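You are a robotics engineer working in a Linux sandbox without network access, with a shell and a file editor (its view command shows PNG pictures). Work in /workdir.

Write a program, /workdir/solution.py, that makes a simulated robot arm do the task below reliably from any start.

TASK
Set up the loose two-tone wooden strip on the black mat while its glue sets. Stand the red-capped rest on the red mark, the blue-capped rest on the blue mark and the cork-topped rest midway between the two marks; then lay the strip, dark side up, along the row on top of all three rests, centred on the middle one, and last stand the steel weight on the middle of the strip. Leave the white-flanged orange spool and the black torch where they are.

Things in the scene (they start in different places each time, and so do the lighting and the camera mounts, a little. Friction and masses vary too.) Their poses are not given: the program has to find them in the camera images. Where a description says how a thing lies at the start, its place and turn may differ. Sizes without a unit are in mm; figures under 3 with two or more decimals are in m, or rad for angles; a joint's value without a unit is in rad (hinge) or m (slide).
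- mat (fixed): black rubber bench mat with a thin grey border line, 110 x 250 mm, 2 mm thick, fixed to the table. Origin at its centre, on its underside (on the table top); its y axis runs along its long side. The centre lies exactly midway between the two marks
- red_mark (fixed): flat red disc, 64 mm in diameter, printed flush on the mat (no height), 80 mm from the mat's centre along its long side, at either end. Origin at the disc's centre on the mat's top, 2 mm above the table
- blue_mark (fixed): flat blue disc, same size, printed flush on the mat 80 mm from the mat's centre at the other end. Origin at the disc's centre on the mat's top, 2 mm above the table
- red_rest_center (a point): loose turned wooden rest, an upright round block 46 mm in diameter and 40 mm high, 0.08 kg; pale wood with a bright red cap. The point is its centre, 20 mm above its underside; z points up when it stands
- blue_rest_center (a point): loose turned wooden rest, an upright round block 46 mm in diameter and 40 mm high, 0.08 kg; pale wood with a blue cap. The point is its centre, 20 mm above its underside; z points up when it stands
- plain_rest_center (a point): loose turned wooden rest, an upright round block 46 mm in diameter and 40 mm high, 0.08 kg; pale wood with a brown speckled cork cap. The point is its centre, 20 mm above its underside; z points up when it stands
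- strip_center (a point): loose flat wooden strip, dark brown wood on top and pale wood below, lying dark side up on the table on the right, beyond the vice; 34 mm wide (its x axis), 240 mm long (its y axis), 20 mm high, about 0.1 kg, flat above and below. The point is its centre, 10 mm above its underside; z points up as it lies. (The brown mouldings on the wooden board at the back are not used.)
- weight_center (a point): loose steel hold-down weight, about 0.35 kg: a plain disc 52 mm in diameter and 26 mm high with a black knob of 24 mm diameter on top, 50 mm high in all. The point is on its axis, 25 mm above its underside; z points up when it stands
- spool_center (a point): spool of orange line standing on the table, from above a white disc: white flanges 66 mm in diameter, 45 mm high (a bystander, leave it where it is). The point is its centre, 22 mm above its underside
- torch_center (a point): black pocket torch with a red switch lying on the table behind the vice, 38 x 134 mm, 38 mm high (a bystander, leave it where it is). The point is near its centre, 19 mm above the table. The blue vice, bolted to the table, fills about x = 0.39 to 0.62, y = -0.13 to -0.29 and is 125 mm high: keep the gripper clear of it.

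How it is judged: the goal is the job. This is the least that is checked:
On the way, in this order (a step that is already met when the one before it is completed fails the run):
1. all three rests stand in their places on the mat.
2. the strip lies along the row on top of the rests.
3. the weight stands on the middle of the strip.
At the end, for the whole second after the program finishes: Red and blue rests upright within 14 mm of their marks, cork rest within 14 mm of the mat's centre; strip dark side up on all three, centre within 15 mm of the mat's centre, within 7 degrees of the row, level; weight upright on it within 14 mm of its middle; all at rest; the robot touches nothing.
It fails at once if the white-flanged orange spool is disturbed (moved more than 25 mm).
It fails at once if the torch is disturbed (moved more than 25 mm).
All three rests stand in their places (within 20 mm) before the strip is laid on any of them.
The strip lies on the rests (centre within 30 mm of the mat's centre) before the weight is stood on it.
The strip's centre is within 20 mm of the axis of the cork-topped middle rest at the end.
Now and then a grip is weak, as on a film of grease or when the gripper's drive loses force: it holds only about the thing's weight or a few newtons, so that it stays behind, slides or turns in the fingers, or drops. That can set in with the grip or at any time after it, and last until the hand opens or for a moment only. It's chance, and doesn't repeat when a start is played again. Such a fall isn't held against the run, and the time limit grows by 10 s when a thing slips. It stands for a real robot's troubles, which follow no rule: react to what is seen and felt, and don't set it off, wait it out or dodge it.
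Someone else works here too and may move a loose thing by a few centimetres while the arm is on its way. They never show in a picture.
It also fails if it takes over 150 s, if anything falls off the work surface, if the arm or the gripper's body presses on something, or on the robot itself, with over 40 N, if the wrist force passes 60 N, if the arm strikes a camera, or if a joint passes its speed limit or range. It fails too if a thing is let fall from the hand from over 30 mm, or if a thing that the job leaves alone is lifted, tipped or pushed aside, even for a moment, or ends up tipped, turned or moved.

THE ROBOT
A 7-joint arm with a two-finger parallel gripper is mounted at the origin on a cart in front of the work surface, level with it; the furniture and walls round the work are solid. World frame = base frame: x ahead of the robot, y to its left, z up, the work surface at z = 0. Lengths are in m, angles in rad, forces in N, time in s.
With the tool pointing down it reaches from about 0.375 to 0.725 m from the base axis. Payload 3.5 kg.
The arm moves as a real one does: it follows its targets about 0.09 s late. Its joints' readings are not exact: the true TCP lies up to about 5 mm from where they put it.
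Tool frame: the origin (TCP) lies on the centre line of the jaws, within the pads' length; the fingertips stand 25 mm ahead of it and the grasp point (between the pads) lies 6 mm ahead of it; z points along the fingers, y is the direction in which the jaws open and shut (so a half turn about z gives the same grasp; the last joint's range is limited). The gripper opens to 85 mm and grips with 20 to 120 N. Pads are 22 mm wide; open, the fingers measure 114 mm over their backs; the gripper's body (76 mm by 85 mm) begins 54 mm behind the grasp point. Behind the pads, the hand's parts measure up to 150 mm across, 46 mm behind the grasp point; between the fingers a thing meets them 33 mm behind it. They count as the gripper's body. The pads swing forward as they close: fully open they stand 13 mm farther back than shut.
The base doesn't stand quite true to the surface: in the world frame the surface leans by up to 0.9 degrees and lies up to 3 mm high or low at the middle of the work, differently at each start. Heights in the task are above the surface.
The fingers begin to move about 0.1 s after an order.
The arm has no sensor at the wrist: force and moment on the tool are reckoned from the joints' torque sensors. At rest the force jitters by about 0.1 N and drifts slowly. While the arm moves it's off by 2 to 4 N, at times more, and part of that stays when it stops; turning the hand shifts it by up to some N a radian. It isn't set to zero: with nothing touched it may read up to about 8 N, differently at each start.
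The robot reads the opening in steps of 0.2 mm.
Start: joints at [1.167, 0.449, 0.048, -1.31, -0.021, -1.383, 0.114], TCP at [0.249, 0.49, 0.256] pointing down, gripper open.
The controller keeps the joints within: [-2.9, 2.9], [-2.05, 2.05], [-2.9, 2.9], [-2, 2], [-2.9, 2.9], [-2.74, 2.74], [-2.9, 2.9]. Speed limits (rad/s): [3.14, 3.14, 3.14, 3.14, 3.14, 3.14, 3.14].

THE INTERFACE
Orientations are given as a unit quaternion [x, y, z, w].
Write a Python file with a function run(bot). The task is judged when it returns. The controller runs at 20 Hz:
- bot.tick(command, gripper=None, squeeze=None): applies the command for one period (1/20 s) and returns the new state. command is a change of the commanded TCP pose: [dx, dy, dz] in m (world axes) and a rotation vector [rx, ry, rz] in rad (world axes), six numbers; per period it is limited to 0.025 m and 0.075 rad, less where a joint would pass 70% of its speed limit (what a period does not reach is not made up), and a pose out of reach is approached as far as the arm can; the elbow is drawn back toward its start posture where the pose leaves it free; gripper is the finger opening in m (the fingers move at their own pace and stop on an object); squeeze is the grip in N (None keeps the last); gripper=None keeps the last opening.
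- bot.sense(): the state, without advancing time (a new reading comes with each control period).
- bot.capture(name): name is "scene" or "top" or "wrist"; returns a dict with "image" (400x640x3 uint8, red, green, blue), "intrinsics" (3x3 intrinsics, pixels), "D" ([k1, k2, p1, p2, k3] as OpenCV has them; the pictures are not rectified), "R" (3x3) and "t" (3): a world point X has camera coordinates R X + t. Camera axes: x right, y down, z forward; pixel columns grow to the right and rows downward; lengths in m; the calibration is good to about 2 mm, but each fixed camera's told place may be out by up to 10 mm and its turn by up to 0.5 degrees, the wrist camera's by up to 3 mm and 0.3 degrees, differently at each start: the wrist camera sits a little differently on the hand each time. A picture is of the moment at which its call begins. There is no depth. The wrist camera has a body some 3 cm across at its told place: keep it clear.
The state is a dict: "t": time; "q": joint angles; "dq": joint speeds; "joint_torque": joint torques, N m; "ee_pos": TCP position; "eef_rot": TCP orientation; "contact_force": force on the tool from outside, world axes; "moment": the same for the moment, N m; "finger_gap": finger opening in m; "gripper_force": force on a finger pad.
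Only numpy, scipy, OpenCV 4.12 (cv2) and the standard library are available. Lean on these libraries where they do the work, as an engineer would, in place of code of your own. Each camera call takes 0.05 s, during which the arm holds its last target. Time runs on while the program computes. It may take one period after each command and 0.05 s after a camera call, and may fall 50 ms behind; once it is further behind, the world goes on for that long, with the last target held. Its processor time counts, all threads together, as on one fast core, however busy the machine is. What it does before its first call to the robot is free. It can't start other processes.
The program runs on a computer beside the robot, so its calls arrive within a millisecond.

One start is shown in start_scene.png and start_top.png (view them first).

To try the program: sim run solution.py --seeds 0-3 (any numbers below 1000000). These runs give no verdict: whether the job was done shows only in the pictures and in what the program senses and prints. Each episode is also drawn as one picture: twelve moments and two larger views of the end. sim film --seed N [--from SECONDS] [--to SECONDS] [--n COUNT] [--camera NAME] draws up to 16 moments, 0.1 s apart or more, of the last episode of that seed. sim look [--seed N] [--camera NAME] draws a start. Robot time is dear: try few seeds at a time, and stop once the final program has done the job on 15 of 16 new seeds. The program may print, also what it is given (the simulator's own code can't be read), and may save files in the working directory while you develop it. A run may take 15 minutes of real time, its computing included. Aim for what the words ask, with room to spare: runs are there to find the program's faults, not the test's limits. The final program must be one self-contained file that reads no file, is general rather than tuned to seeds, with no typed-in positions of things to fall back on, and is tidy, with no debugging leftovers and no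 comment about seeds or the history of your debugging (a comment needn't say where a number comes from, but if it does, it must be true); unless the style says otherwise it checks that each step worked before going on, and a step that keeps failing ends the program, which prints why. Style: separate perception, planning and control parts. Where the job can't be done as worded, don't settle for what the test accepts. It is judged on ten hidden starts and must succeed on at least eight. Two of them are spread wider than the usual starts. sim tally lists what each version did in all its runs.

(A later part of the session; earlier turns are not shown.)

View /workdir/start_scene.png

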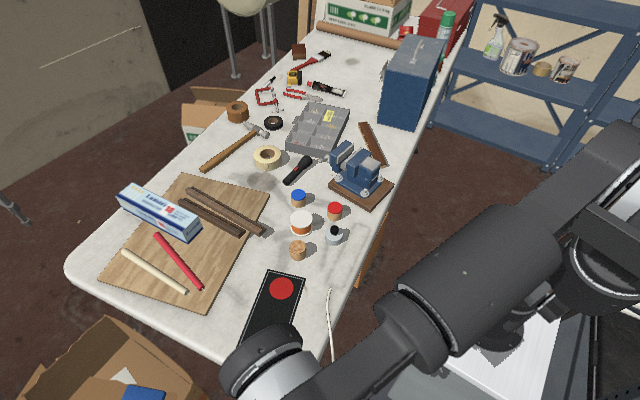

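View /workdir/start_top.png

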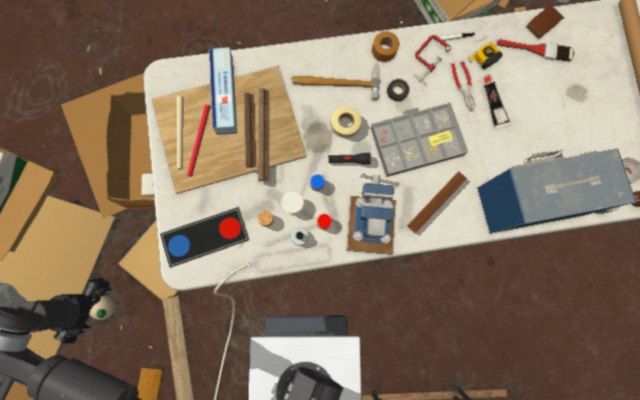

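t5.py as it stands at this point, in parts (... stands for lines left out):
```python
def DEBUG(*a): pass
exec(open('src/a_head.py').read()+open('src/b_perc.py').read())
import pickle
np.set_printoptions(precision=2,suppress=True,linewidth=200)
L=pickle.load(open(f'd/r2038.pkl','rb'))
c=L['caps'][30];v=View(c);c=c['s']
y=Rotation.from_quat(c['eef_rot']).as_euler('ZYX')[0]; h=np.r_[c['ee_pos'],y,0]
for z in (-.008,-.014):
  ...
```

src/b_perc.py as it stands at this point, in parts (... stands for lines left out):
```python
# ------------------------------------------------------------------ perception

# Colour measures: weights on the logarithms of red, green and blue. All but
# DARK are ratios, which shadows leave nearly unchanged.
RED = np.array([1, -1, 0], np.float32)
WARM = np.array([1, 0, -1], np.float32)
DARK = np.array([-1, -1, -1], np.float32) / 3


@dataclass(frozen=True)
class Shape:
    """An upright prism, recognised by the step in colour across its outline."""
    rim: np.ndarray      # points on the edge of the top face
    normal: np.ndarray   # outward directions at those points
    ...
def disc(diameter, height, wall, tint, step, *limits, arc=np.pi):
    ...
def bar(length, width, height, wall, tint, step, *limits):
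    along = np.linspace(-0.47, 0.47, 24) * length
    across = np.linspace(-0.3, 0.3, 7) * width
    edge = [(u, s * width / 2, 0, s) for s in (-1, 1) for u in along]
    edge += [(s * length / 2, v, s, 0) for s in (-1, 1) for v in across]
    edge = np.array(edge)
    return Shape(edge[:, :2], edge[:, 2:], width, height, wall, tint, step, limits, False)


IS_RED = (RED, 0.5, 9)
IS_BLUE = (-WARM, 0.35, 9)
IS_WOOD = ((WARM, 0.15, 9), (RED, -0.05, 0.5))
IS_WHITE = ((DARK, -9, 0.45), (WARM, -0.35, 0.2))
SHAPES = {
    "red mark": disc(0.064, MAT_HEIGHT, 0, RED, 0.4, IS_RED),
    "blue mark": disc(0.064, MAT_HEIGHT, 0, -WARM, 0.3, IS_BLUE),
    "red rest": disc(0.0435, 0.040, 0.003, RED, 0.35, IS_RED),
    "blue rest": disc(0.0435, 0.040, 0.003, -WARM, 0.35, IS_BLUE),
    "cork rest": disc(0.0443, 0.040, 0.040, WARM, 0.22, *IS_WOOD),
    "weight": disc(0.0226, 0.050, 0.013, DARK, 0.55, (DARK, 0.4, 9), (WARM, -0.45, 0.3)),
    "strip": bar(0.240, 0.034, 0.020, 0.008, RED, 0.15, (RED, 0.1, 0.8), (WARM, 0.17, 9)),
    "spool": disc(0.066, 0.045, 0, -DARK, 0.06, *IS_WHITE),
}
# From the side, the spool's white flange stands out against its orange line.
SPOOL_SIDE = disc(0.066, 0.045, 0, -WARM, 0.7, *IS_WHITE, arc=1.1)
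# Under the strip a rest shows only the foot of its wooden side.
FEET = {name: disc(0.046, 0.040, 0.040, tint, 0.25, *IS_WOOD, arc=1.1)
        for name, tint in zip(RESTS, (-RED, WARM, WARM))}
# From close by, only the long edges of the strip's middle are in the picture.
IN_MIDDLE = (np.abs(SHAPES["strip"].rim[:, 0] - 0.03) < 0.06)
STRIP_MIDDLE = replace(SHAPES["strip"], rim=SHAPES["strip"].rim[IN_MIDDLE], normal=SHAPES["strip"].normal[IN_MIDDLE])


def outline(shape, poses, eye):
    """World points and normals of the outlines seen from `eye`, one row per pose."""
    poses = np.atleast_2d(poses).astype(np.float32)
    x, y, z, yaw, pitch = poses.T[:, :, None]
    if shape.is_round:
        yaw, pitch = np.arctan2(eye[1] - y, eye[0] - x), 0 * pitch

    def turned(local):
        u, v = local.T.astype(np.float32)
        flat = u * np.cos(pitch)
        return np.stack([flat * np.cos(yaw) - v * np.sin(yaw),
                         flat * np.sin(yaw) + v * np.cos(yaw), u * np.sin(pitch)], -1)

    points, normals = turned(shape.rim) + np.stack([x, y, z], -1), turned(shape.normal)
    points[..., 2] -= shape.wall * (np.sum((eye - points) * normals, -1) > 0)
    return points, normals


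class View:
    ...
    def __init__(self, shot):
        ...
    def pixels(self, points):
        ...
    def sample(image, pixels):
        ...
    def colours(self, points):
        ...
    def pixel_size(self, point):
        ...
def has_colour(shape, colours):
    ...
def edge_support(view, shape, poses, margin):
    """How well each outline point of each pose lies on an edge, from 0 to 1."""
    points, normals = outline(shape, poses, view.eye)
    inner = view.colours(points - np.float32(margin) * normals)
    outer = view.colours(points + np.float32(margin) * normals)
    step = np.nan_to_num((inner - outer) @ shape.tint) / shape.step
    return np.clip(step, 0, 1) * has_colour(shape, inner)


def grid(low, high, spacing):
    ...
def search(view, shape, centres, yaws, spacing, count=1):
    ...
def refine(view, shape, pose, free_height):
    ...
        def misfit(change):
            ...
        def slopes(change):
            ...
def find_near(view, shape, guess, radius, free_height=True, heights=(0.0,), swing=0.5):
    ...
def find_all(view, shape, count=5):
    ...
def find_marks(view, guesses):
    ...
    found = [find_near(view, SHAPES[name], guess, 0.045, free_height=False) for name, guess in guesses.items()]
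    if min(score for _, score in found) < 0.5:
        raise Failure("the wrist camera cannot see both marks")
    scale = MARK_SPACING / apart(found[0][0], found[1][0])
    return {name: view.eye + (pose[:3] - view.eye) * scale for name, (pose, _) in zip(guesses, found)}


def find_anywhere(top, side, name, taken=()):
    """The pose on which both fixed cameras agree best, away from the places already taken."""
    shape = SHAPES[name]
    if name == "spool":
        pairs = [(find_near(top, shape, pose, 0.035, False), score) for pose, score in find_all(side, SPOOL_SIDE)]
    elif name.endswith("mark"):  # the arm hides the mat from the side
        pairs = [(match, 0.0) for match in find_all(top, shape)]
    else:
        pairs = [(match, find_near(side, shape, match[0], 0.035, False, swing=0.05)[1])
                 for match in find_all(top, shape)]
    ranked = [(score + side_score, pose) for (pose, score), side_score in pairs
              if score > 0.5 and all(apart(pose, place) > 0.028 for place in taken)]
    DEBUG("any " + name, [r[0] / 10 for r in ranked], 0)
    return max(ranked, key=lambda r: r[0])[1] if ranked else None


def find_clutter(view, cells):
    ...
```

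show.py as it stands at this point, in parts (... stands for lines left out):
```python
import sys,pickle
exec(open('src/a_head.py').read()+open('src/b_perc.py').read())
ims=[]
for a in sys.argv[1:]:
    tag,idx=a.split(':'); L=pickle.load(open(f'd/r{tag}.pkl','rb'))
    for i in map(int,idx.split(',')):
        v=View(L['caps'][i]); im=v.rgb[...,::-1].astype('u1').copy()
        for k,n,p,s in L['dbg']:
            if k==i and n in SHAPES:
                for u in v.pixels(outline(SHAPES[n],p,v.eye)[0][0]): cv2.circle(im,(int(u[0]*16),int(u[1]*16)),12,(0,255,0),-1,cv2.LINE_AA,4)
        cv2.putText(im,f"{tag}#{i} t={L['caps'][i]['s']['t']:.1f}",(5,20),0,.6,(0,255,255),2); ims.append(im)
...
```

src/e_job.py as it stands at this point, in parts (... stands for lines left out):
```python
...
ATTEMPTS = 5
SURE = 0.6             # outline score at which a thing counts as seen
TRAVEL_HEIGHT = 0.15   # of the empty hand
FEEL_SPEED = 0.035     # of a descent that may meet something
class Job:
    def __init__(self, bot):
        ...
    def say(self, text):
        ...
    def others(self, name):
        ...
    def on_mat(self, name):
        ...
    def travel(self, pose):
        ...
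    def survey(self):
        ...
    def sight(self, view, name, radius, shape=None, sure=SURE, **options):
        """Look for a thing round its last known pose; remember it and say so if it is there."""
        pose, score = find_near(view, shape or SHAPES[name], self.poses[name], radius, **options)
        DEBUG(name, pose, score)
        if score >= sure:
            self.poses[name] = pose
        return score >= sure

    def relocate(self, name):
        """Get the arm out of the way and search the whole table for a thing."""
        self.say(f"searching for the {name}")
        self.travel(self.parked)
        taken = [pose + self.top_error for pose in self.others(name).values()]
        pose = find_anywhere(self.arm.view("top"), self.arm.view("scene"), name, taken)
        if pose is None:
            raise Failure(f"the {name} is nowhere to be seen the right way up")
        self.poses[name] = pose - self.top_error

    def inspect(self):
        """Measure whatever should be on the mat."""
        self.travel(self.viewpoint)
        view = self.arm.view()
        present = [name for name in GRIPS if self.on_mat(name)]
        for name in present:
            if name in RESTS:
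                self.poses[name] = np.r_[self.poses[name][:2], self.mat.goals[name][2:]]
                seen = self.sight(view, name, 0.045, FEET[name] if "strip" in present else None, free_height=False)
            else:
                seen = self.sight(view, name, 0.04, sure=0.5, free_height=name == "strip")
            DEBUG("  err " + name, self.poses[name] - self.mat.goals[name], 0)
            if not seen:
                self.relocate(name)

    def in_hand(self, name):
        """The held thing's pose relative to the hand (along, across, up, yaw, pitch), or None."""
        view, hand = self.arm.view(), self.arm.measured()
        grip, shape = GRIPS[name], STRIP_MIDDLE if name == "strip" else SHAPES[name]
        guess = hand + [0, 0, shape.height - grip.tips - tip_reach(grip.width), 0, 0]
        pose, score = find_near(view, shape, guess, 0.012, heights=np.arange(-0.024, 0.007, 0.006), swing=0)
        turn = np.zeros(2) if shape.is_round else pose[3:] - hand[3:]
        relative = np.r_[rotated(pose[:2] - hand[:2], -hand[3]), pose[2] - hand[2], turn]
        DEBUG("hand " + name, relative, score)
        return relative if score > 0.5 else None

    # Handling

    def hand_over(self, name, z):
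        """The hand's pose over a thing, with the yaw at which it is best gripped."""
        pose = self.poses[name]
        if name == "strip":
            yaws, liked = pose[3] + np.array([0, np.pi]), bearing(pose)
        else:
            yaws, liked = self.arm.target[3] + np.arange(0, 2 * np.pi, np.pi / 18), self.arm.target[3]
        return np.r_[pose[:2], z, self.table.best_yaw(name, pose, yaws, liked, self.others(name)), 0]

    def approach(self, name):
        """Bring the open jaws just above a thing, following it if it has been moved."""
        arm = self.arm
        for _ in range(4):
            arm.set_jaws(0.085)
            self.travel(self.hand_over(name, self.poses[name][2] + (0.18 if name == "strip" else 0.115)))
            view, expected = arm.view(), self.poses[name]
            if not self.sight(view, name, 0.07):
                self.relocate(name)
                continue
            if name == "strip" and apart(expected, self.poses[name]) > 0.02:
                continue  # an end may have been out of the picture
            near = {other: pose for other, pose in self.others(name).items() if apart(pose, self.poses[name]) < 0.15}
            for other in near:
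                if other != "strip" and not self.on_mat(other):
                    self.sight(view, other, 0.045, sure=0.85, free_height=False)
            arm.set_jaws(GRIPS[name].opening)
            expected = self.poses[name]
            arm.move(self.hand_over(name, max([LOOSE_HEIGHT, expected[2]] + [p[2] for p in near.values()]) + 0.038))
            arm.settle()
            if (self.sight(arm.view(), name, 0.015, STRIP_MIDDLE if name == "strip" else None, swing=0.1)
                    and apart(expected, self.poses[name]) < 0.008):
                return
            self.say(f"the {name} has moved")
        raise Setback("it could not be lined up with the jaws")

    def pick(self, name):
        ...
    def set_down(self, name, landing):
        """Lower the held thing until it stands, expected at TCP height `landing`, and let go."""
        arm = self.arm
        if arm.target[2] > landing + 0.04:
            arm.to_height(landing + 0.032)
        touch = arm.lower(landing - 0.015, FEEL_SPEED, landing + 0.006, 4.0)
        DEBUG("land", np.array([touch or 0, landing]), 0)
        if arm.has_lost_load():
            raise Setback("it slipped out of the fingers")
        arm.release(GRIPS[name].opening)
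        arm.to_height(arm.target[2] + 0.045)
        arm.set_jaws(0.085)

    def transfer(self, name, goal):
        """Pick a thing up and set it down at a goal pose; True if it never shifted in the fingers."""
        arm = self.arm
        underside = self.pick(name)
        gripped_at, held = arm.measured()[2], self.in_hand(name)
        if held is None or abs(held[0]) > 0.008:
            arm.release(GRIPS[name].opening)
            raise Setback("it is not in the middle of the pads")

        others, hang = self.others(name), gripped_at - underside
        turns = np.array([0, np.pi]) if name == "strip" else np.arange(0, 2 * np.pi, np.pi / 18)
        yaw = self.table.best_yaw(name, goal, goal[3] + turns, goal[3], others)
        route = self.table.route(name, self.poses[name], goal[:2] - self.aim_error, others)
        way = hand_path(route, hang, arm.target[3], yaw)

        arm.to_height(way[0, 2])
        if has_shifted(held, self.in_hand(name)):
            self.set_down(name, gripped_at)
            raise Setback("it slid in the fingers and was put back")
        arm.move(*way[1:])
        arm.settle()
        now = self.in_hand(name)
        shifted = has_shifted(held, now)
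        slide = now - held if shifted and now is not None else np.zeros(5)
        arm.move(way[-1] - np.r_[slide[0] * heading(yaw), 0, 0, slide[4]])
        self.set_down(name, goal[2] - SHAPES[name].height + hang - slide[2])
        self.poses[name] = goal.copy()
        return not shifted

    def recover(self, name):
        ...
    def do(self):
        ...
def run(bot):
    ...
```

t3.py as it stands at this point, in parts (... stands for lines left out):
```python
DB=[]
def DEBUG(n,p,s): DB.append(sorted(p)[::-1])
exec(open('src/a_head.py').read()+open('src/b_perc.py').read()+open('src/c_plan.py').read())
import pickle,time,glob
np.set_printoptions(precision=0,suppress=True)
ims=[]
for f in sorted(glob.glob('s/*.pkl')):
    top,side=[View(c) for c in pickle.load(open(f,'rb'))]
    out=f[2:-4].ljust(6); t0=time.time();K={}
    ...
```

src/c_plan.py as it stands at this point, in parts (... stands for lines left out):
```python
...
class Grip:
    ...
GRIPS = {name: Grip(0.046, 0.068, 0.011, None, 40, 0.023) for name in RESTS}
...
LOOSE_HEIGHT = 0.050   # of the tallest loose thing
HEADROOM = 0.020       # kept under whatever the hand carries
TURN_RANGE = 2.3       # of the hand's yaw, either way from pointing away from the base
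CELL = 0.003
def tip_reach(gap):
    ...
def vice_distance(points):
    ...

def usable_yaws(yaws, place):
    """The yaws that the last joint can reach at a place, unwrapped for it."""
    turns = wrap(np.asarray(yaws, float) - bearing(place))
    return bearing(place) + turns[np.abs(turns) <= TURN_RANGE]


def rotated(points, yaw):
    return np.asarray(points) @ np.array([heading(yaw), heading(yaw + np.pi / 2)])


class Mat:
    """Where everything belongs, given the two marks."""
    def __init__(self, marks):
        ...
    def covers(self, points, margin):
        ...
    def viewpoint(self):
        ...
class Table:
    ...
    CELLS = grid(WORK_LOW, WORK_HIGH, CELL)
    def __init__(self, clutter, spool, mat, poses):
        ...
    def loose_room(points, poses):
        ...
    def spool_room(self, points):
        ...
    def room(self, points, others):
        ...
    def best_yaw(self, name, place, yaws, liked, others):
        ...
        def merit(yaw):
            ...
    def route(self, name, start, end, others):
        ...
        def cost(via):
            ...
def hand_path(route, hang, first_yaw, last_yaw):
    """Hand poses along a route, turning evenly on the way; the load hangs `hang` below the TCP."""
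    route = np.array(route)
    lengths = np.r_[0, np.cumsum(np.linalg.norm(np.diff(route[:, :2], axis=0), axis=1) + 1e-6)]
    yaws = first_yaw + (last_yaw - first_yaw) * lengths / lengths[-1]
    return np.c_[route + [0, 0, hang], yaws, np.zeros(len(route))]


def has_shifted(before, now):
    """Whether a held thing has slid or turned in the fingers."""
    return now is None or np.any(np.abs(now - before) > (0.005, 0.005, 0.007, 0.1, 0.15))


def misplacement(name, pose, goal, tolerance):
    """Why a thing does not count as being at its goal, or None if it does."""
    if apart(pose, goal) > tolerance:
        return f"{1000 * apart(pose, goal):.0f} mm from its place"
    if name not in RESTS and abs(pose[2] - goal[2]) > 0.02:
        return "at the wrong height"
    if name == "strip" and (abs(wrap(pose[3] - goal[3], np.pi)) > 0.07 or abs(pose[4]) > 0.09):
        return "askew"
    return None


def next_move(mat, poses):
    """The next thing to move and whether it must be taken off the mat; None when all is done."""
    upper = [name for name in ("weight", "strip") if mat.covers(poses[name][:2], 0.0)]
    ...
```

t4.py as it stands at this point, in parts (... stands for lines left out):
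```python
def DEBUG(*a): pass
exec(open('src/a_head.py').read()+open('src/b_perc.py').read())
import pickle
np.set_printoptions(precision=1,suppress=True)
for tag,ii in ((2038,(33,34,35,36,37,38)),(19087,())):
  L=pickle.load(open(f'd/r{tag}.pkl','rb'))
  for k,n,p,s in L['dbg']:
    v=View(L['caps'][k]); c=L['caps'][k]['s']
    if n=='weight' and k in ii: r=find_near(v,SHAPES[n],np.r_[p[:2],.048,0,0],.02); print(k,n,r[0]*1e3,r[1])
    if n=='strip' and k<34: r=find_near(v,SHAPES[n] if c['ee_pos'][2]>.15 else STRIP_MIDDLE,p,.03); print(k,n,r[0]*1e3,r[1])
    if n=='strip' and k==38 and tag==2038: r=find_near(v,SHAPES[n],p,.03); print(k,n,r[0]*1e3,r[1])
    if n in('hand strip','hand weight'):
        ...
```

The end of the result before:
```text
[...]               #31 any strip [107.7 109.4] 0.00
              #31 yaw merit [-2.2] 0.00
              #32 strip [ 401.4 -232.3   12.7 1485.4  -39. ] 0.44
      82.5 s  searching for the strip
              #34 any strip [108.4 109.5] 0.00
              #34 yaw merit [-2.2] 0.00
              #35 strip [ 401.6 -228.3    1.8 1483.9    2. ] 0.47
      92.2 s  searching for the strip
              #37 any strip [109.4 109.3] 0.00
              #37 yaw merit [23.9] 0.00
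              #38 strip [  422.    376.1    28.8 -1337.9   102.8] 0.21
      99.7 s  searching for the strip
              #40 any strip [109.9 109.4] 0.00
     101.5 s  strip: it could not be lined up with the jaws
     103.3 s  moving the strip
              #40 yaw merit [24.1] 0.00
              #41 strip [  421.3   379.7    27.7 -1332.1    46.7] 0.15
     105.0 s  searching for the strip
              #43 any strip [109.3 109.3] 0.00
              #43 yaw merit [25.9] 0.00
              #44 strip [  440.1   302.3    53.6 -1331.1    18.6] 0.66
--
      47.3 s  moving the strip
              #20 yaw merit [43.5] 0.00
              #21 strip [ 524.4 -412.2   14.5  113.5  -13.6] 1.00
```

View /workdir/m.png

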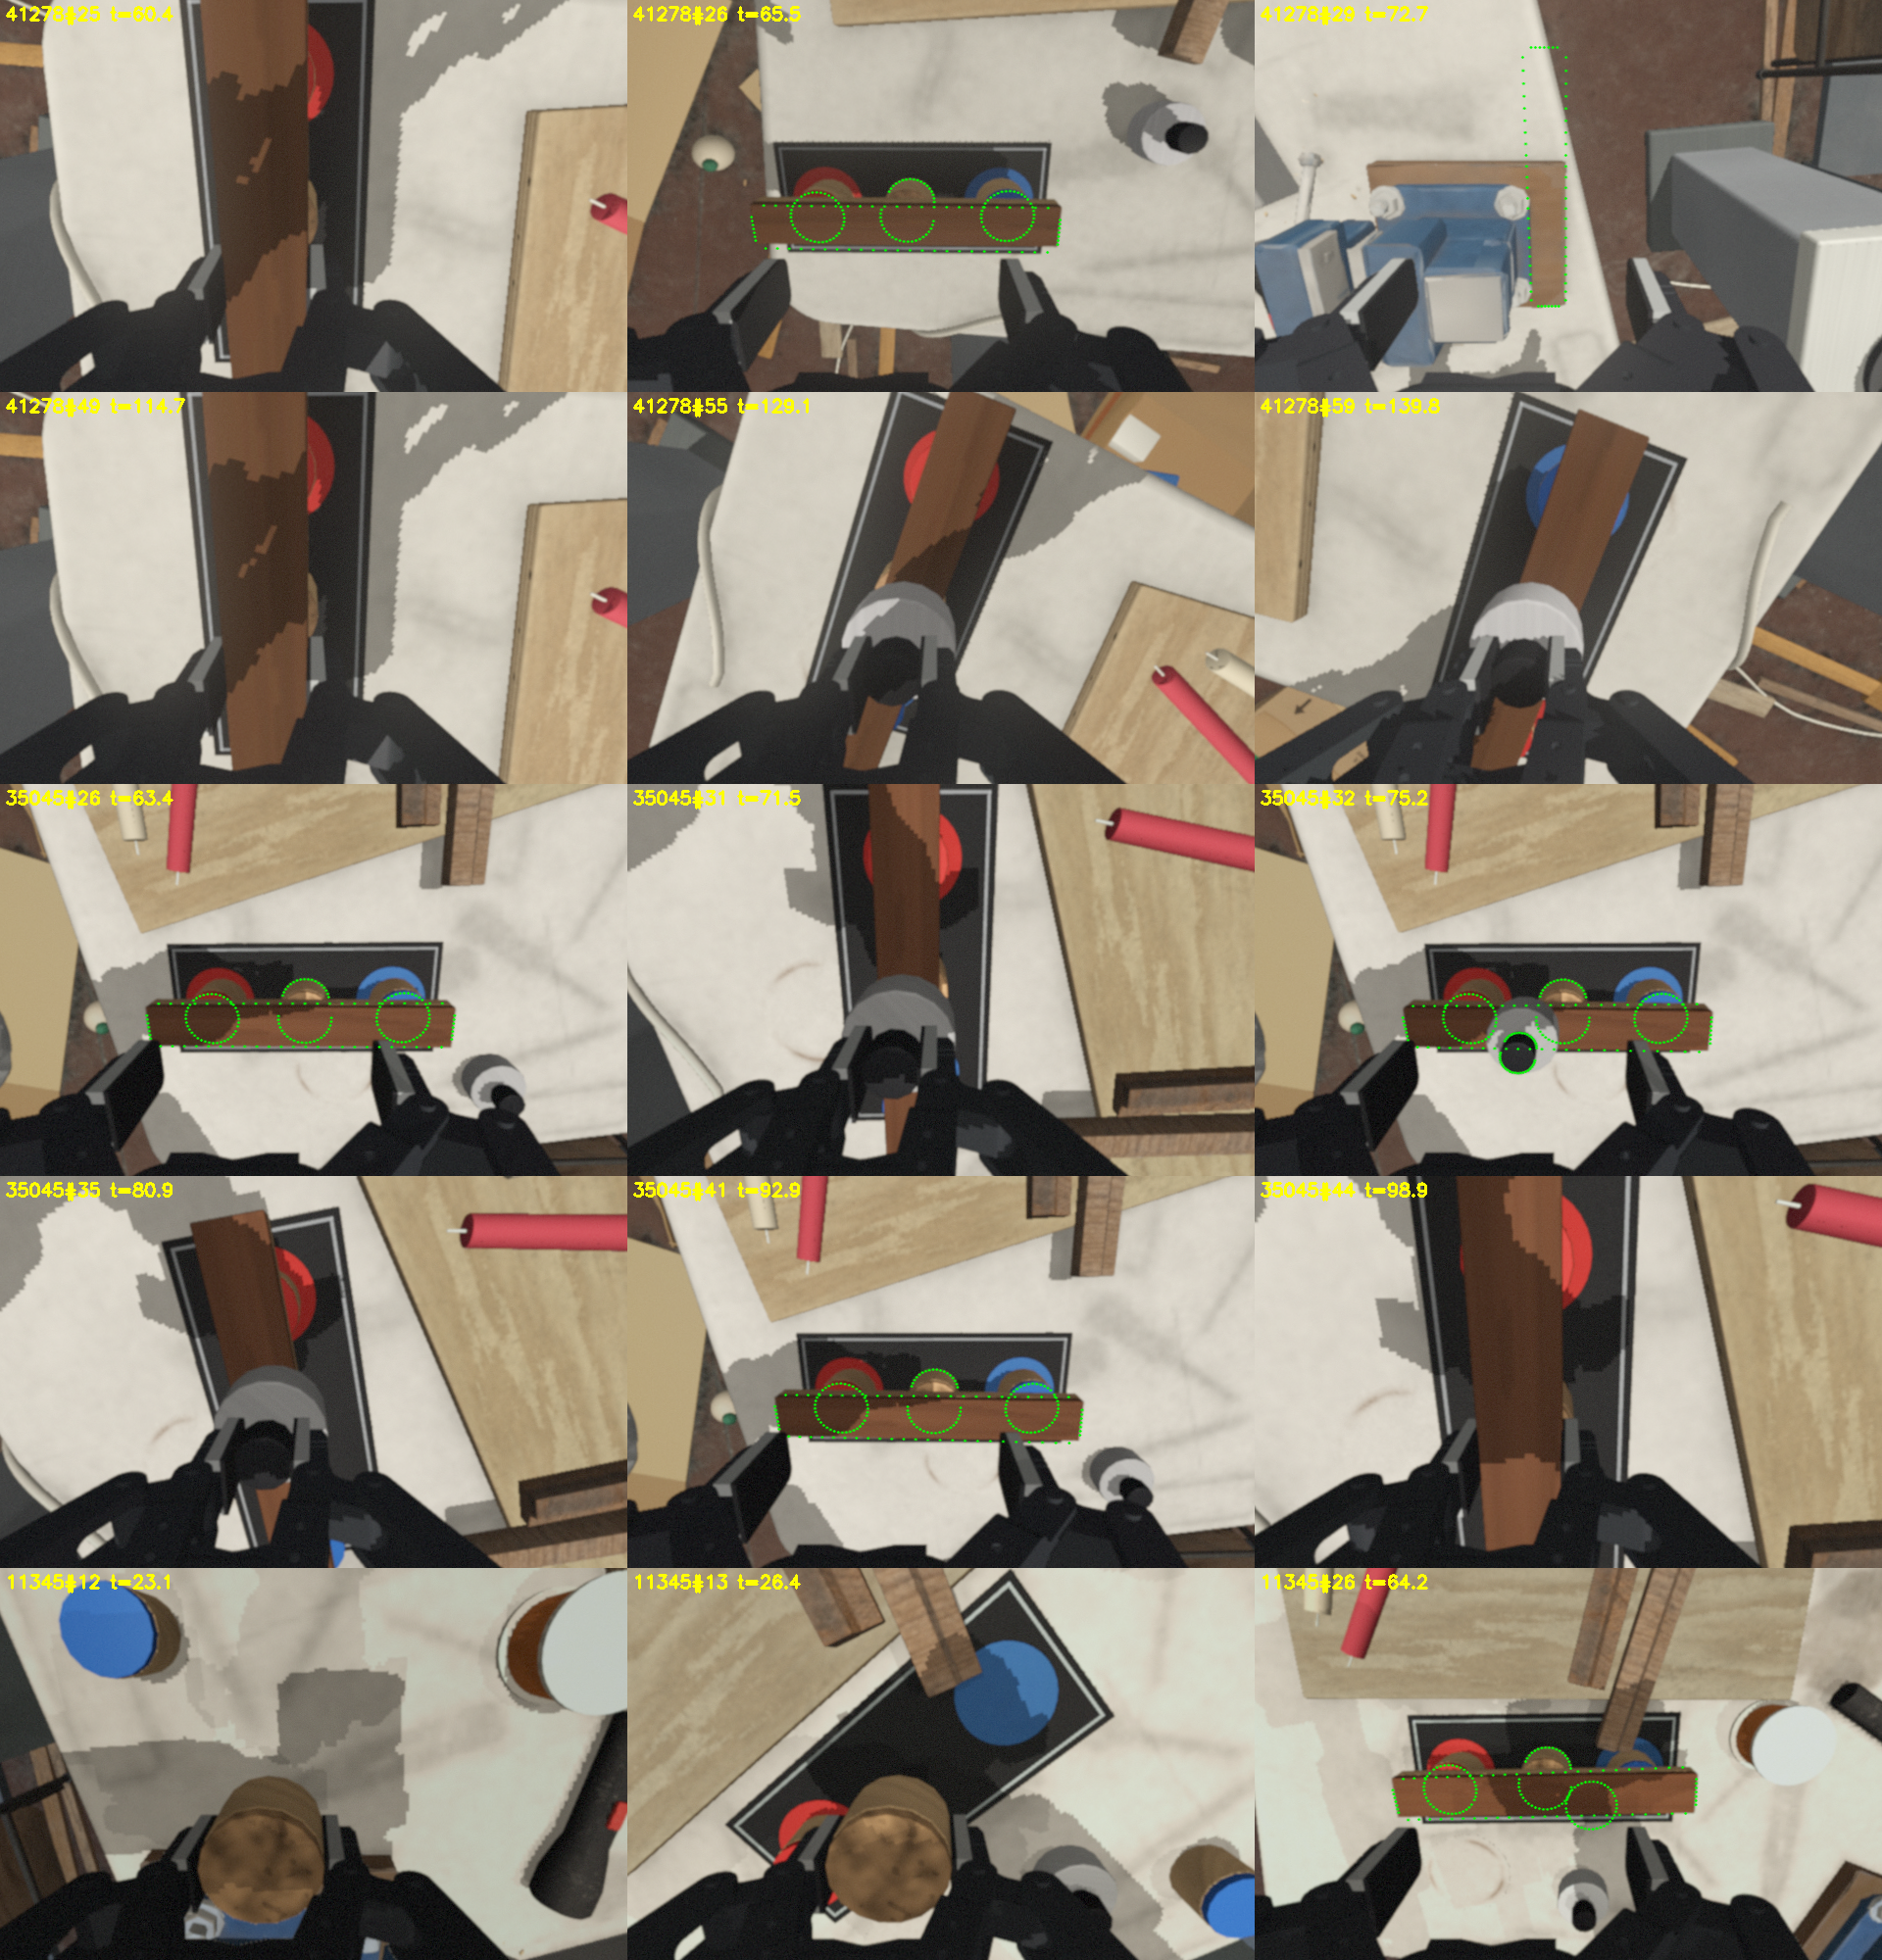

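```bash
cd /workdir; python3 - <<'E'
import pickle,numpy as np
np.set_printoptions(precision=1,suppress=True)
L=pickle.load(open('d/r11345.pkl','rb'))
for s in L['ticks']:
    if 27.6<s['t']<29.6: print(round(s['t'],2),s['ee_pos']*1e3,s['contact_force'],round(s['finger_gap']*1e3,1),round(s['gripper_force'],1))
s=open('src/b_perc.py').read()
s=s.replace('''    step = np.nan_to_num((inner - outer) @ shape.tint) / shape.step
    return np.clip(step, 0, 1) * has_colour(shape, inner)''','''    step = np.nan_to_num((inner - outer) @ shape.tint)
    if shape.tint.ndim == 2:
        step = np.linalg.norm(step, axis=-1) - 0.04
    return np.clip(step / shape.step, 0, 1) * has_colour(shape, inner)''')
s=s.replace("DARK = np.array([-1, -1, -1], np.float32) / 3","DARK = np.array([-1, -1, -1], np.float32) / 3\nANY_HUE = np.stack([RED, WARM / 2], 1)  # for a thing seen against many backgrounds")
open('src/b_perc.py','w').write(s)
E
cat > t6.py <<'E'
def DEBUG(*a): pass
exec(open('src/a_head.py').read()+open('src/b_perc.py').read())
import pickle
np.set_printoptions(precision=0,suppress=True,linewidth=200)
S=SHAPES['strip']
var=[replace(S,tint=t,step=st,wall=w) for t,st,w in ((RED,.15,.003),(ANY_HUE,.12,.003),(ANY_HUE,.12,.02),(WARM,.25,.02))]
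for tag in (2038,19087,41278,35045,11345,44967):
  L=pickle.load(open(f'd/r{tag}.pkl','rb')); D=L['dbg']
  for i,(k,n,p,s) in enumerate(D):
    if n=='  err cork rest':
        goal=D[i-1][2]-p
        if not any(d[0]==k and d[1]=='strip' for d in D): continue
        v=View(L['caps'][k]); g=goal+[0,0,.02,0,0]
        print(tag,k,*['%s %.2f |'%((r[0]-g)[[0,1,3]]*1e3,r[1]) for r in (find_near(v,x,g,.03,False,swing=.2) for x in var)])
E
python3 t6.py
```

```text
27.65 [564.5 177.   44.3] [-1.6 -2.2 -6.8] 45.0 25.1
27.7 [564.5 177.   42.6] [-1.4 -2.  -6. ] 45.0 25.1
27.75 [564.5 177.   40.8] [-1.5 -1.8 -7.1] 45.0 25.1
27.8 [564.5 177.   39.1] [-1.2 -1.6 -6.7] 45.0 25.1
27.85 [564.5 177.   37.4] [-1.  -1.6 -7.2] 45.0 25.1
27.9 [564.4 177.   36.1] [-1.7 -3.  -7.4] 45.0 25.1
27.95 [564.4 177.   35.3] [-1.  -2.9 -7.1] 45.0 25.1
28.0 [564.5 177.   34.7] [-1.7 -3.5 -7. ] 45.0 25.1
28.05 [564.5 177.   34. ] [-1.6 -3.2 -7.3] 45.0 25.1
28.1 [564.5 177.   33.3] [-1.5 -3.2 -7. ] 45.0 25.1
28.15 [564.5 177.   32.6] [-1.8 -2.6 -6.5] 45.0 25.1
28.2 [564.5 177.   31.9] [-1.3 -2.7 -6.3] 45.0 25.1
28.25 [564.5 177.   31.2] [-1.3 -3.  -5.8] 45.0 25.1
28.3 [564.5 177.   30.5] [-1.2 -3.5 -6.2] 45.0 25.1
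28.35 [564.5 177.   29.8] [-1.  -3.5 -6.2] 45.0 25.1
28.4 [564.6 177.   29.2] [-0.7 -3.1 -3.1] 45.0 25.5
28.45 [564.8 177.   28.8] [-1.  -3.5 -3. ] 45.0 25.2
28.5 [564.8 177.   28.1] [-1.  -3.1 -2.8] 45.0 25.1
28.55 [564.8 177.   27.4] [-1.4 -3.1 -2.3] 45.0 25.1
28.6 [564.8 177.   26.6] [-1.4 -3.  -2.8] 45.0 25.1
28.65 [564.7 177.   25.8] [-1.2 -3.3 -2.6] 45.0 25.1
28.7 [564.7 177.   25.1] [-1.2 -3.1 -2.6] 45.0 25.1
28.75 [564.6 177.   24.3] [-1.  -3.2 -3.2] 45.0 25.1
28.8 [564.6 177.1  23.6] [-1.4 -3.5 -2.8] 45.0 25.1
28.85 [564.6 177.1  22.9] [-1.4 -3.4 -2.8] 45.1 25.1
28.9 [564.6 177.1  22.1] [-1.6 -2.7 -1.3] 45.1 26.0
28.95 [564.7 177.   21.9] [-3.5 -2.8  5.9] 45.1 26.2
29.0 [564.8 177.   21.9] [-4.1 -3.1  8.9] 45.1 25.7
29.05 [564.9 177.1  21.8] [-4.2 -3.3  9.8] 45.1 25.3
29.1 [565.  177.   21.8] [-4.2 -3.1 11.1] 45.1 25.4
29.15 [566.  178.6  21.3] [-0.7 -2.5 -4.2] 51.1 0.2
29.2 [564.5 179.2  20.7] [-2.  -3.2 -6.4] 58.4 0.0
29.25 [563.5 178.4  20.4] [-1.4 -3.5 -6.1] 65.5 0.0
29.3 [563.6 177.8  20.3] [-1.7 -4.  -5.8] 67.9 0.0
29.35 [563.6 177.3  20.2] [-1.7 -3.6 -5.8] 67.9 0.0
29.4 [563.7 177.   20.2] [-1.8 -3.8 -6.6] 67.9 0.0
29.45 [563.9 176.6  20.9] [-1.1 -3.7 -7.6] 67.9 0.0
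29.5 [563.5 176.   23.3] [-2.4 -3.6 -9.2] 67.9 0.0
29.55 [562.6 175.   28.6] [ -2.9  -3.2 -10.2] 67.9 0.0
2038 32 [-2.  0. -0.] 0.93 | [-2.  0. -0.] 0.94 | [-3.  0.  2.] 0.84 | [-3.  0.  3.] 0.76 |
2038 38 [-2.  0.  0.] 0.75 | [-2.  0.  0.] 0.77 | [-3.  0.  3.] 0.71 | [-3.  0.  4.] 0.63 |
19087 26 [-2.  3. -8.] 0.98 | [ -2.   3. -13.] 0.87 | [-7.  1.  8.] 0.58 | [-7.  1.  8.] 0.43 |
41278 26 [-0.  2. -3.] 0.86 | [-0.  1. -3.] 0.89 | [-5.  0. -3.] 0.40 | [-5.  1. 28.] 0.48 |
41278 50 [-0.  2. -2.] 0.87 | [ 0.  1. -2.] 0.89 | [-5.  0. -2.] 0.40 | [-1.  1. -3.] 0.81 |
41278 56 [ 0.  2. -3.] 0.67 | [ 0.  1. -2.] 0.70 | [-3.  1. 18.] 0.48 | [-1.  1. -3.] 0.69 |
35045 26 [ -0.   3. -37.] 0.67 | [  2.   3. -14.] 0.96 | [ -1.   3. -12.] 0.57 | [-2.  3. -4.] 0.45 |
35045 32 [ -1.   3. -28.] 0.77 | [ -2.   3. -39.] 0.59 | [ -3.   4. -13.] 0.66 | [ -2.   3. -19.] 0.63 |
35045 41 [ -1.   3. -26.] 0.96 | [ -2.   3. -32.] 0.86 | [-4.  4.  3.] 0.53 | [ -3.   3. -19.] 0.74 |
35045 51 [ -0.   3. -34.] 0.67 | [ -1.   3. -35.] 0.65 | [ -1.   3. -21.] 0.77 | [ -1.   3. -23.] 0.67 |
11345 26 [ 1. -3. 18.] 0.98 | [ 1. -3.  8.] 1.00 | [ 1. -3.  3.] 0.90 | [ 1. -3.  1.] 0.82 |
11345 38 [ 1. -2.  5.] 1.00 | [ 1. -2.  2.] 1.00 | [ 0. -2.  1.] 0.89 | [ 0. -2. -0.] 0.83 |
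11345 50 [ 0. -2. 20.] 0.96 | [ 1. -2.  6.] 1.00 | [ 0. -2.  3.] 0.90 | [ 0. -2.  1.] 0.83 |
44967 26 [ 1.  1. -7.] 1.00 | [ 1.  1. -6.] 1.00 | [-0.  1.  1.] 0.86 | [-0.  1. -3.] 0.82 |
44967 38 [ 1.  2. -5.] 0.84 | [ 1.  1. -7.] 0.84 | [-0.  1. -2.] 0.78 | [-0.  1. -0.] 0.71 |
```

```bash
cd /workdir; cat > grips.py <<'E'
import pickle,numpy as np,sys
for tag in sys.argv[1:]:
    L=pickle.load(open(f'd/r{tag}.pkl','rb')); T=L['ticks']
    f=np.array([s['gripper_force'] for s in T]); g=np.array([s['finger_gap'] for s in T])*1e3; on=(f>0.5)
    e=np.flatnonzero(np.diff(np.r_[0,on,0])); print(tag)
    for a,b in e.reshape(-1,2):
        print('  t=%.1f-%.1f'%(T[a]['t'],T[b-1]['t']),'F',np.round(f[a:b][:5]),np.round(f[a:b][5::8]),'gap %.1f..%.1f'%(g[a:b].min(),g[min(a+4,b-1):b].max()))
E
python3 grips.py 11345 41278 35045 44967
python3 - <<'E'
s=open('src/b_perc.py').read()
s=s.replace("0.020, 0.008, RED, 0.15,","0.020, 0.003, ANY_HUE, 0.12,")
s=s.replace("tint, 0.25, *IS_WOOD, arc=1.1)","tint, 0.25, (WARM, 0.15, 9), (RED, -0.05, 0.27), arc=1.1)")
s=s.replace('''

def outline(''','''# In the hand, the black knob stands out from the fingers only against the steel disc.
HELD = {**{name: SHAPES[name] for name in RESTS}, "strip": STRIP_MIDDLE,
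        "weight": disc(0.0226, 0.050, 0.013, DARK, 0.4, (DARK, 0.7, 9), arc=0.9)}


def outline(''',1)
open('src/b_perc.py','w').write(s)

s=open('src/e_job.py').read()
a=s.index('    def relocate('); b=s.index('    # Handling')
s=s[:a]+'''    def relocate(self, name):
        """Get the arm out of the way and search the whole table for a thing."""
        self.say(f"searching for the {name}")
        self.travel(self.parked)
        taken = [pose + self.top_error for pose in self.others(name).values()]
        pose = find_anywhere(self.arm.view("top"), self.arm.view("scene"), name, taken)
        if pose is None:
            raise Failure(f"the {name} is nowhere to be seen the right way up")
        self.poses[name] = pose - self.top_error

    def look_over(self, name):
        """Measure a thing from above, searching for it if it is not where it was."""
        searched = False
        for _ in range(4):
            expected = self.poses[name]
            self.travel(self.hand_over(name, expected[2] + (0.18 if name == "strip" else 0.115)))
            view = self.arm.view()
            if not self.sight(view, name, 0.07):
                if searched:
                    break
                self.relocate(name)
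                searched = True
            elif name != "strip" or apart(expected, self.poses[name]) < 0.02:  # both ends were in the picture
                return view
        raise Failure(f"the wrist camera cannot find the {name}")

    def inspect(self):
        """Measure whatever should be on the mat."""
        self.travel(self.viewpoint)
        view = self.arm.view()
        present = [name for name in GRIPS if self.on_mat(name)]
        doubtful = []
        for name in present:
            goal = self.mat.goals[name]
            self.poses[name] = np.r_[self.poses[name][:2], goal[2:]]
            if name in RESTS and "strip" in present:
                self.poses[name] = find_foot(view, name, self.poses[name])
            elif not self.sight(view, name, 0.04, sure=0.5, free_height=False, swing=0.2):
                doubtful.append(name)
            elif name == "strip" and "weight" not in present and misplacement(name, self.poses[name], goal, 0.007):
                doubtful.append(name)
            DEBUG("  err " + name, self.poses[name] - goal, 0)
        for name in doubtful:
            self.look_over(name)

    def in_hand(self, name, before=None):
        """How the held thing sits in the hand; `before` itself if its outline still fits."""
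        view, hand = self.arm.view(), self.arm.measured()
        return find_held(view, name, hand, GRIPS[name].tips + tip_reach(GRIPS[name].width), before)

'''+s[b:]
a=s.index('        for _ in range(4):\n            arm.set_jaws(0.085)'); b=s.index('            near = {other')
s=s[:a]+'''        for _ in range(3):
            arm.set_jaws(0.085)
            view = self.look_over(name)
'''+s[b:]
s=s.replace('''        DEBUG("land", np.array([touch or 0, landing]), 0)
''','''        if touch is not None and touch > landing + 0.008:  # it hangs low or askew: seat it
            touch = arm.lower(landing - 0.015, FEEL_SPEED, touch, 6.0)
        DEBUG("land", np.array([touch or 0, landing]), 0)
''')
s=s.replace("abs(held[0]) > 0.008","abs(held.pose[0]) > 0.008")
s=s.replace("has_shifted(held, self.in_hand(name))","has_shifted(held, self.in_hand(name, held))")
a=s.index('        now = self.in_hand(name)'); b=s.index('        self.poses[name] = goal.copy()')
s=s[:a]+'''        now = self.in_hand(name, held)
        shifted = has_shifted(held, now)
        if shifted:
            self.say(f"the {name} has shifted in the fingers")
        arm.move(way[-1] - make_up_for(name, held, now, yaw))
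        self.set_down(name, goal[2] - SHAPES[name].height + hang)
'''+s[b:]
open('src/e_job.py','w').write(s)

s=open('src/c_plan.py').read()
a=s.index('def has_shifted'); b=s.index('def misplacement')
s=s[:a]+'''def has_shifted(before, now):
    """Whether a held thing has slid or turned in the fingers."""
    return now is None or np.any(np.abs(now.pose - before.pose) > (0.003, 0.005, 0.006, 0.1, 0.15))


def make_up_for(name, before, now, yaw):
    """How far a thing's shift in the fingers would carry it from its goal, as a change of pose."""
    if now is None or not has_shifted(before, now) or name == "weight":
        return np.zeros(5)
    along, _, _, _, pitch = np.clip(now.pose - before.pose, -0.4, 0.4)
    return np.r_[np.clip(along, -0.012, 0.012) * heading(yaw), 0, 0, pitch]


'''+s[b:]
a=s.index('def rotated'); b=s.index('class Mat')
rot=s[a:b]; s=s[:a]+s[b:]
open('src/c_plan.py','w').write(s)
open('src/a_head.py','a').write(rot)

s=open('src/b_perc.py').read()
s=s.replace('''def find_anywhere(''','''def find_foot(view, name, last):
    """A rest under the strip. Its foot may be partly hidden, so its last pose is given the benefit."""
    here, score_here = find_near(view, FEET[name], last, 0.003, False)
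    there, score_there = find_near(view, FEET[name], last, 0.04, False)
    DEBUG("foot", np.r_[(here - last)[:2], (there - last)[:2], score_here / 1000], score_there)
    if score_there > max(0.6, score_here + 0.25):
        return there
    if score_here < 0.25:
        return last + [0.02, 0, 0, 0, 0]
    return here if score_here > 0.8 else last


@dataclass(frozen=True)
class Hold:
    """A thing as seen in the hand."""
    pose: np.ndarray   # relative to the hand: along, across, up, yaw, pitch
    score: float


def find_held(view, name, hand, hang, before):
    """How a thing whose underside is about `hang` below the TCP is held, or None if it is not seen."""
    shape = HELD[name]
    if before is not None:
        unmoved = hand + np.r_[rotated(before.pose[:2], hand[3]), before.pose[2:]]
        DEBUG("still " + name, [before.score / 10], edge_support(view, shape, unmoved, 0.002).mean())
        if edge_support(view, shape, unmoved, 0.002).mean() > 0.7 * before.score:
            return before
    free = name != "weight"
    heights = np.arange(-0.024, 0.007, 0.006) if free else (0.0,)
    pose, score = find_near(view, shape, hand + [0, 0, shape.height - hang, 0, 0], 0.012, free, heights, swing=0)
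    turn = np.zeros(2) if shape.is_round else pose[3:] - hand[3:]
    relative = np.r_[rotated(pose[:2] - hand[:2], -hand[3]), pose[2] - hand[2], turn]
    DEBUG("hand " + name, relative, score)
    return Hold(relative, score) if score > 0.5 else None


def find_anywhere(''')
s=s.replace("if score > 0.5 and all(","if (score > 0.8 or score + side_score > 1.2) and all(")
open('src/b_perc.py','w').write(s)
E
cat > t7.py <<'E'
def DEBUG(n,p,s): print('     ',n,np.array(p)*1e3,'%.2f'%s,end='')
exec(open('src/a_head.py').read()+open('src/b_perc.py').read()+open('src/c_plan.py').read())
import pickle
np.set_printoptions(precision=1,suppress=True,linewidth=200)
for tag in (2038,19087,41278,35045,11345,44967):
  L=pickle.load(open(f'd/r{tag}.pkl','rb')); D=L['dbg']; last=-5
  for i,(k,n,p,s) in enumerate(D):
    v=View(L['caps'][k]) if n[:4] in('hand','  er') else 0; c=L['caps'][k]['s']
    if n in('hand strip','hand weight'):
        if k!=last+1: b=None; print('\n',tag,k,end='')
        last=k; y,pi,_=Rotation.from_quat(c['eef_rot']).as_euler('ZYX'); h=np.r_[c['ee_pos'],y,-pi]; g=GRIPS[n[5:]]
        r=find_held(v,n[5:],h,g.tips+tip_reach(g.width),b)
        if b is None: b=r
    if n.startswith('  err') and 'rest' in n and any(d[0]==k and d[1]=='strip' for d in D):
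        if 'red' in n: print('\n',tag,k,end='')
        find_foot(v,n[6:],D[i-1][2]-p+[-.001,-.001,0,0,0])
E
python3 t7.py
```

```text
11345
  t=9.7-14.6 F [42. 42. 42. 42. 42.] [42. 41. 41. 41. 41. 41. 41. 41. 41. 41. 41. 42.] gap 44.5..44.5
  t=22.1-29.1 F [ 1. 42. 41. 41. 41.] [41. 41. 41. 41. 41. 41. 36. 25. 25. 25. 25. 25. 25. 25. 25. 25. 26.] gap 44.5..45.1
  t=36.1-42.6 F [40. 40. 39. 40. 40.] [40. 41. 41. 41. 41. 41. 41. 41. 41. 41. 41. 41. 41. 41. 41. 42.] gap 44.7..44.8
  t=54.0-54.1 F [5. 5. 5. 4.] [] gap 58.1..58.1
  t=54.5-60.7 F [62. 62. 62. 62. 62.] [62. 62. 62. 62. 62. 62. 62. 62. 62. 62. 62. 62. 62. 62. 62.] gap 32.7..32.7
  t=69.6-76.3 F [ 2. 61. 62. 62. 62.] [62. 60. 60. 60. 60. 60. 60. 60. 60. 60. 60. 60. 60. 60. 60. 60.] gap 32.7..32.7
  t=87.1-87.3 F [2. 5. 6. 6. 4.] [] gap 58.1..58.1
  t=87.7-93.9 F [62. 62. 62. 62. 62.] [62. 41. 41. 41. 41. 41. 41. 41. 41. 41. 41. 41. 41. 41. 41.] gap 32.7..33.1
  t=102.8-109.3 F [61. 62. 62. 62. 62.] [62. 60. 60. 60. 60. 60. 60. 60. 60. 60. 60. 60. 60. 60. 60. 62.] gap 32.5..32.5
  t=120.0-120.2 F [2. 5. 6. 6. 4.] [] gap 58.1..58.1
  t=120.7-126.8 F [62. 62. 62. 62. 62.] [62. 62. 62. 62. 62. 62. 62. 62. 62. 62. 62. 62. 62. 62. 62.] gap 32.7..32.7
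41278
  t=9.7-15.4 F [41. 41. 41. 41. 41.] [41. 41. 41. 41. 41. 41. 41. 41. 41. 41. 41. 41. 41. 42.] gap 44.5..44.5
  t=24.2-29.7 F [44. 42. 42. 42. 42.] [42. 41. 41. 41. 41. 41. 41. 41. 41. 41. 41. 41. 41.] gap 44.5..44.5
  t=38.1-43.8 F [41. 41. 41. 41. 41.] [41. 41. 41. 41. 41. 41. 41. 41. 41. 41. 41. 41. 41. 42.] gap 44.5..44.7
  t=55.1-55.2 F [2. 5. 5. 4.] [] gap 58.1..58.1
  t=55.7-62.0 F [62. 62. 62. 62. 62.] [62. 62. 62. 62. 62. 62. 62. 62. 62. 62. 62. 62. 62. 62. 62.] gap 32.5..32.5
  t=113.6-116.4 F [61. 62. 61. 61. 61.] [61. 60. 60. 60. 60. 60. 61.] gap 32.5..32.5
  t=124.4-124.6 F [1. 3. 4. 5. 2.] [] gap 42.0..42.0
  t=124.9-130.1 F [56. 59. 59. 59. 59.] [59. 59. 59. 59. 59. 59. 59. 59. 59. 59. 59. 59. 60.] gap 21.6..21.6
  t=139.1-139.2 F [4. 6. 7. 2.] [] gap 42.0..42.0
  t=139.6-139.9 F [57. 59. 59. 59. 59.] [59.] gap 21.6..21.6
  t=144.7-144.9 F [2. 5. 6. 6. 6.] [1.] gap 42.0..42.0
  t=145.2-145.6 F [59. 59. 59. 59. 59.] [59.] gap 21.7..21.7
35045
  t=8.9-13.7 F [ 1. 43. 42. 42. 42.] [42. 41. 41. 41. 41. 41. 41. 41. 41. 41. 41. 42.] gap 44.5..44.5
  t=23.0-29.2 F [41. 41. 41. 41. 41.] [41. 41. 41. 41. 41. 41. 41. 41. 41. 41. 41. 41. 41. 41. 41.] gap 44.7..44.7
  t=37.0-42.3 F [43. 42. 42. 42. 42.] [42. 41. 41. 41. 41. 41. 41. 41. 41. 41. 41. 41. 42.] gap 44.5..44.5
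  t=53.2-53.4 F [3. 5. 6. 7. 6.] [] gap 58.1..58.1
  t=53.8-59.9 F [62. 62. 62. 62. 62.] [32. 30. 30. 30. 30. 30. 30. 30. 30. 30. 30. 30. 30. 30. 31.] gap 32.7..33.4
  t=67.7-67.9 F [ 2.  8. 10. 10.  8.] [] gap 42.0..42.0
  t=68.2-71.9 F [59. 59. 59. 59. 59.] [59. 59. 59. 59. 59. 59. 59. 59. 59.] gap 21.7..21.7
  t=72.0-72.0 F [1.] [] gap 35.0..35.0
  t=80.1-80.4 F [2. 5. 6. 6. 5.] [2.] gap 42.0..42.0
  t=80.6-81.0 F [ 1. 59. 59. 59. 59.] [59.] gap 21.7..21.7
  t=85.5-85.7 F [4. 5. 4. 4. 2.] [] gap 42.0..42.0
  t=86.0-90.6 F [59. 59. 59. 59. 59.] [59. 59. 59. 59. 59. 59. 59. 59. 59. 59. 59.] gap 21.7..21.7
  t=98.6-100.8 F [59. 61. 60. 60. 60.] [60. 60. 60. 60. 60.] gap 32.7..32.7
  t=106.2-106.4 F [4. 7. 7. 6.] [] gap 42.0..42.0
  t=106.7-110.8 F [58. 59. 59. 59. 59.] [59. 59. 59. 59. 59. 59. 59. 59. 59. 59.] gap 21.6..21.6
  t=118.7-119.0 F [4. 5. 5. 4. 2.] [1.] gap 42.0..42.0
  t=119.2-119.6 F [ 1. 59. 59. 59. 59.] [59.] gap 21.7..21.7
44967
  t=11.6-16.7 F [42. 41. 41. 41. 41.] [41. 41. 41. 41. 41. 41. 41. 41. 41. 41. 41. 41.] gap 44.4..44.4
  t=24.0-29.4 F [42. 42. 41. 41. 41.] [41. 41. 41. 41. 41. 41. 41. 41. 41. 41. 41. 41. 41.] gap 44.5..44.7
  t=37.5-43.2 F [41. 41. 41. 41. 41.] [41. 41. 41. 41. 41. 41. 41. 41. 41. 41. 41. 41. 41. 42.] gap 44.5..44.5
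  t=53.7-53.9 F [2. 5. 5. 5. 4.] [] gap 58.1..58.1
  t=54.3-60.5 F [62. 62. 62. 62. 62.] [62. 62. 62. 62. 62. 62. 62. 62. 62. 62. 62. 62. 62. 62. 62.] gap 32.7..32.7
  t=68.9-69.1 F [4. 6. 6. 5.] [] gap 42.0..42.0
  t=69.4-69.8 F [59. 59. 59. 59. 59.] [59.] gap 21.7..21.7
  t=74.4-74.5 F [5. 7. 6. 6.] [] gap 42.0..42.0
  t=74.9-75.2 F [59. 59. 59. 59. 59.] [59.] gap 21.7..21.7
  t=79.7-79.9 F [4. 6. 5. 4. 1.] [] gap 42.0..42.0
  t=80.2-84.8 F [58. 59. 59. 59. 59.] [59. 59. 59. 59. 59. 59. 59. 59. 59. 59. 60.] gap 21.7..21.7

 2038 29      hand strip [  0.   -1.4 -12.6   0.7   0.9] 0.83      still strip [83.3] 1.00      still strip [83.3] 1.00
 2038 32      foot [-3.1  1.5 -3.1  1.6  1. ] 0.98      foot [-2.8 -4.8 -2.8 -4.8  1. ] 1.00      foot [-3.8 -1.  -3.8 -1.   0.9] 0.93
 2038 35      hand weight [ 8.3 -1.7 -3.7  0.   0. ] 1.00      still weight [100.] 1.00      still weight [100.] 1.00
 2038 38      foot [-3.   1.4 -3.   1.4  1. ] 0.99      foot [-2.8 -4.8 -2.8 -4.8  1. ] 1.00      foot [-3.9 -1.  -3.9 -1.   0.9] 0.94
 19087 23      hand strip [  0.   -1.1 -10.4   5.1 -20.3] 0.75      still strip [75.] 0.96      still strip [75.] 0.93
 19087 26      foot [ 0.7 -0.7  0.7 -0.7  0.6] 0.56      foot [-1.3  1.2 -1.3  1.2  1. ] 1.00      foot [-1.4 -0.6 -1.4 -0.6  0.8] 0.81
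 41278 23      hand strip [  0.   -1.1 -12.1   1.8 -29.1] 0.71      still strip [70.8] 0.99      still strip [70.8] 0.96
 41278 26      foot [-0.6 -2.1 -0.6 -2.1  0.8] 0.81      foot [-0.6  3.1 -0.6  3.1  1. ] 1.00      foot [ 0.9 -0.3  0.9 -0.3  1. ] 0.95
 41278 47      hand strip [  0.   -2.  -10.6  13.9 -40.4] 0.97      still strip [96.7] 0.93      still strip [96.7] 0.91
 41278 50      foot [-0.6 -2.  -0.6 -2.   0.8] 0.80      foot [-0.6  3.  -0.6  3.   1. ] 1.00      foot [ 0.8 -0.2  0.8 -0.3  0.9] 0.95
 41278 53      hand weight [ 0.5 -1.6 -3.7  0.   0. ] 0.99      still weight [99.4] 0.99      still weight [99.4] 0.99
 41278 56      foot [-0.6 -2.1 -0.6 -2.1  0.8] 0.80      foot [-0.6  3.1 -0.6  3.1  0.8] 0.82      foot [ 0.8 -0.3  0.8 -0.3  1. ] 0.96
 41278 59      hand weight [-0.  -1.6 -3.7  0.   0. ] 1.00
 41278 62      hand weight [-0.3 -1.4 -3.7  0.   0. ] 1.00
 35045 23      hand strip [  0.   -0.9  -8.6   0.7 -31.4] 0.75      still strip [75.] 0.96      still strip [75.] 0.95
 35045 26      foot [-0.  -1.4 -0.  -1.4  0.9] 0.91      foot [-0.  1. -0.  1.  1.] 1.00      foot [-0.4 -1.2 -0.4 -1.2  1. ] 0.96
 35045 29      hand weight [ 0.2 -1.5 -3.7  0.   0. ] 1.00      still weight [100.] 1.00      still weight [100.] 1.00
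 35045 32      foot [-0.2 -1.3 -0.2 -1.3  0.9] 0.94      foot [-0.3  0.9 -0.3  0.9  1. ] 1.00      foot [-0.6 -1.3 -0.6 -1.3  1. ] 0.98
 35045 35      hand weight [ 0.9 -1.1 -3.7  0.   0. ] 1.00
 35045 38      hand weight [ 1.  -1.  -3.7  0.   0. ] 1.00      still weight [100.] 1.00      still weight [100.] 1.00
 35045 41      foot [-0.2 -1.3 -0.2 -1.3  0.9] 0.95      foot [-0.3  0.9 -0.3  0.9  1. ] 1.00      foot [-0.6 -1.3 -0.6 -1.3  1. ] 0.98
 35045 44      hand strip [  0.   -1.7 -10.9   8.4 -38.7] 0.87      still strip [87.4] 0.96
 35045 48      hand weight [ 0.3 -1.1 -3.7  0.   0. ] 1.00      still weight [100.] 1.00      still weight [100.] 1.00
 35045 51      foot [-0.3 -1.4 -0.3 -1.4  0.9] 0.93      foot [-0.2  1.1 -0.2  1.1  1. ] 1.00      foot [-0.6 -1.2 -0.6 -1.2  1. ] 0.95
 35045 54      hand weight [ 2.  -1.6 -3.7  0.   0. ] 1.00
 11345 23      hand strip [  0.   -1.4 -13.4   0.6  -2.7] 0.75      still strip [75.] 1.00      still strip [75.] 1.00
 11345 26      foot [-1.2 -1.1 -1.2 -1.1  0.4] 0.39      foot [ 2.8 -0.7  2.8 -0.7  1. ] 1.00      foot [-1.4 -0.2 -1.3 -0.2  0.7] 0.74
 11345 29      hand strip [  0.   -1.9 -13.    7.1 -12.8] 0.83      still strip [83.3] 0.96      still strip [83.3] 0.96
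 11345 35      hand strip [ -0.   -1.2 -14.2  -1.7  12.1] 0.83      still strip [83.3] 1.00      still strip [83.3] 1.00
 11345 38      foot [-1.2 -1.1 -1.2 -1.1  0.4] 0.36      foot [ 2.8 -0.6  2.8 -0.6  1. ] 1.00      foot [-1.3 -0.2 -1.3 -0.2  0.7] 0.75
 11345 41      hand strip [  0.   -1.5 -15.8   0.7   6.5] 0.83      still strip [83.3] 1.00      still strip [83.3] 1.00
 11345 47      hand strip [ -0.   -1.3 -13.1  -1.7  -2.1] 0.75      still strip [75.] 1.00      still strip [75.] 1.00
 11345 50      foot [-1.3 -1.1 -1.2 -1.1  0.4] 0.44      foot [ 2.8 -0.7  2.8 -0.7  1. ] 1.00      foot [-1.3 -0.2 -1.3 -0.2  0.7] 0.73
 44967 23      hand strip [-0.  -1.2 -9.9 -0.5  0.3] 0.75      still strip [75.] 1.00      still strip [75.] 1.00
 44967 26      foot [-0.  -1.2 -0.  -1.2  1. ] 0.96      foot [-0.5  1.8 -0.5  1.8  1. ] 1.00      foot [-2.6  1.  -2.6  1.   0.8] 0.81
 44967 29      hand weight [-0.4 -1.  -3.7  0.   0. ] 1.00
 44967 32      hand weight [-0.7 -1.1 -3.7  0.   0. ] 1.00
 44967 35      hand weight [-1.  -1.  -3.7  0.   0. ] 1.00      still weight [100.] 1.00      still weight [100.] 1.00
 44967 38      foot [-0.1 -1.  -0.1 -1.   1. ] 0.96      foot [-0.5  1.8 -0.5  1.8  1. ] 1.00      foot [-2.5  1.  -2.5  1.1  0.8] 0.81
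```

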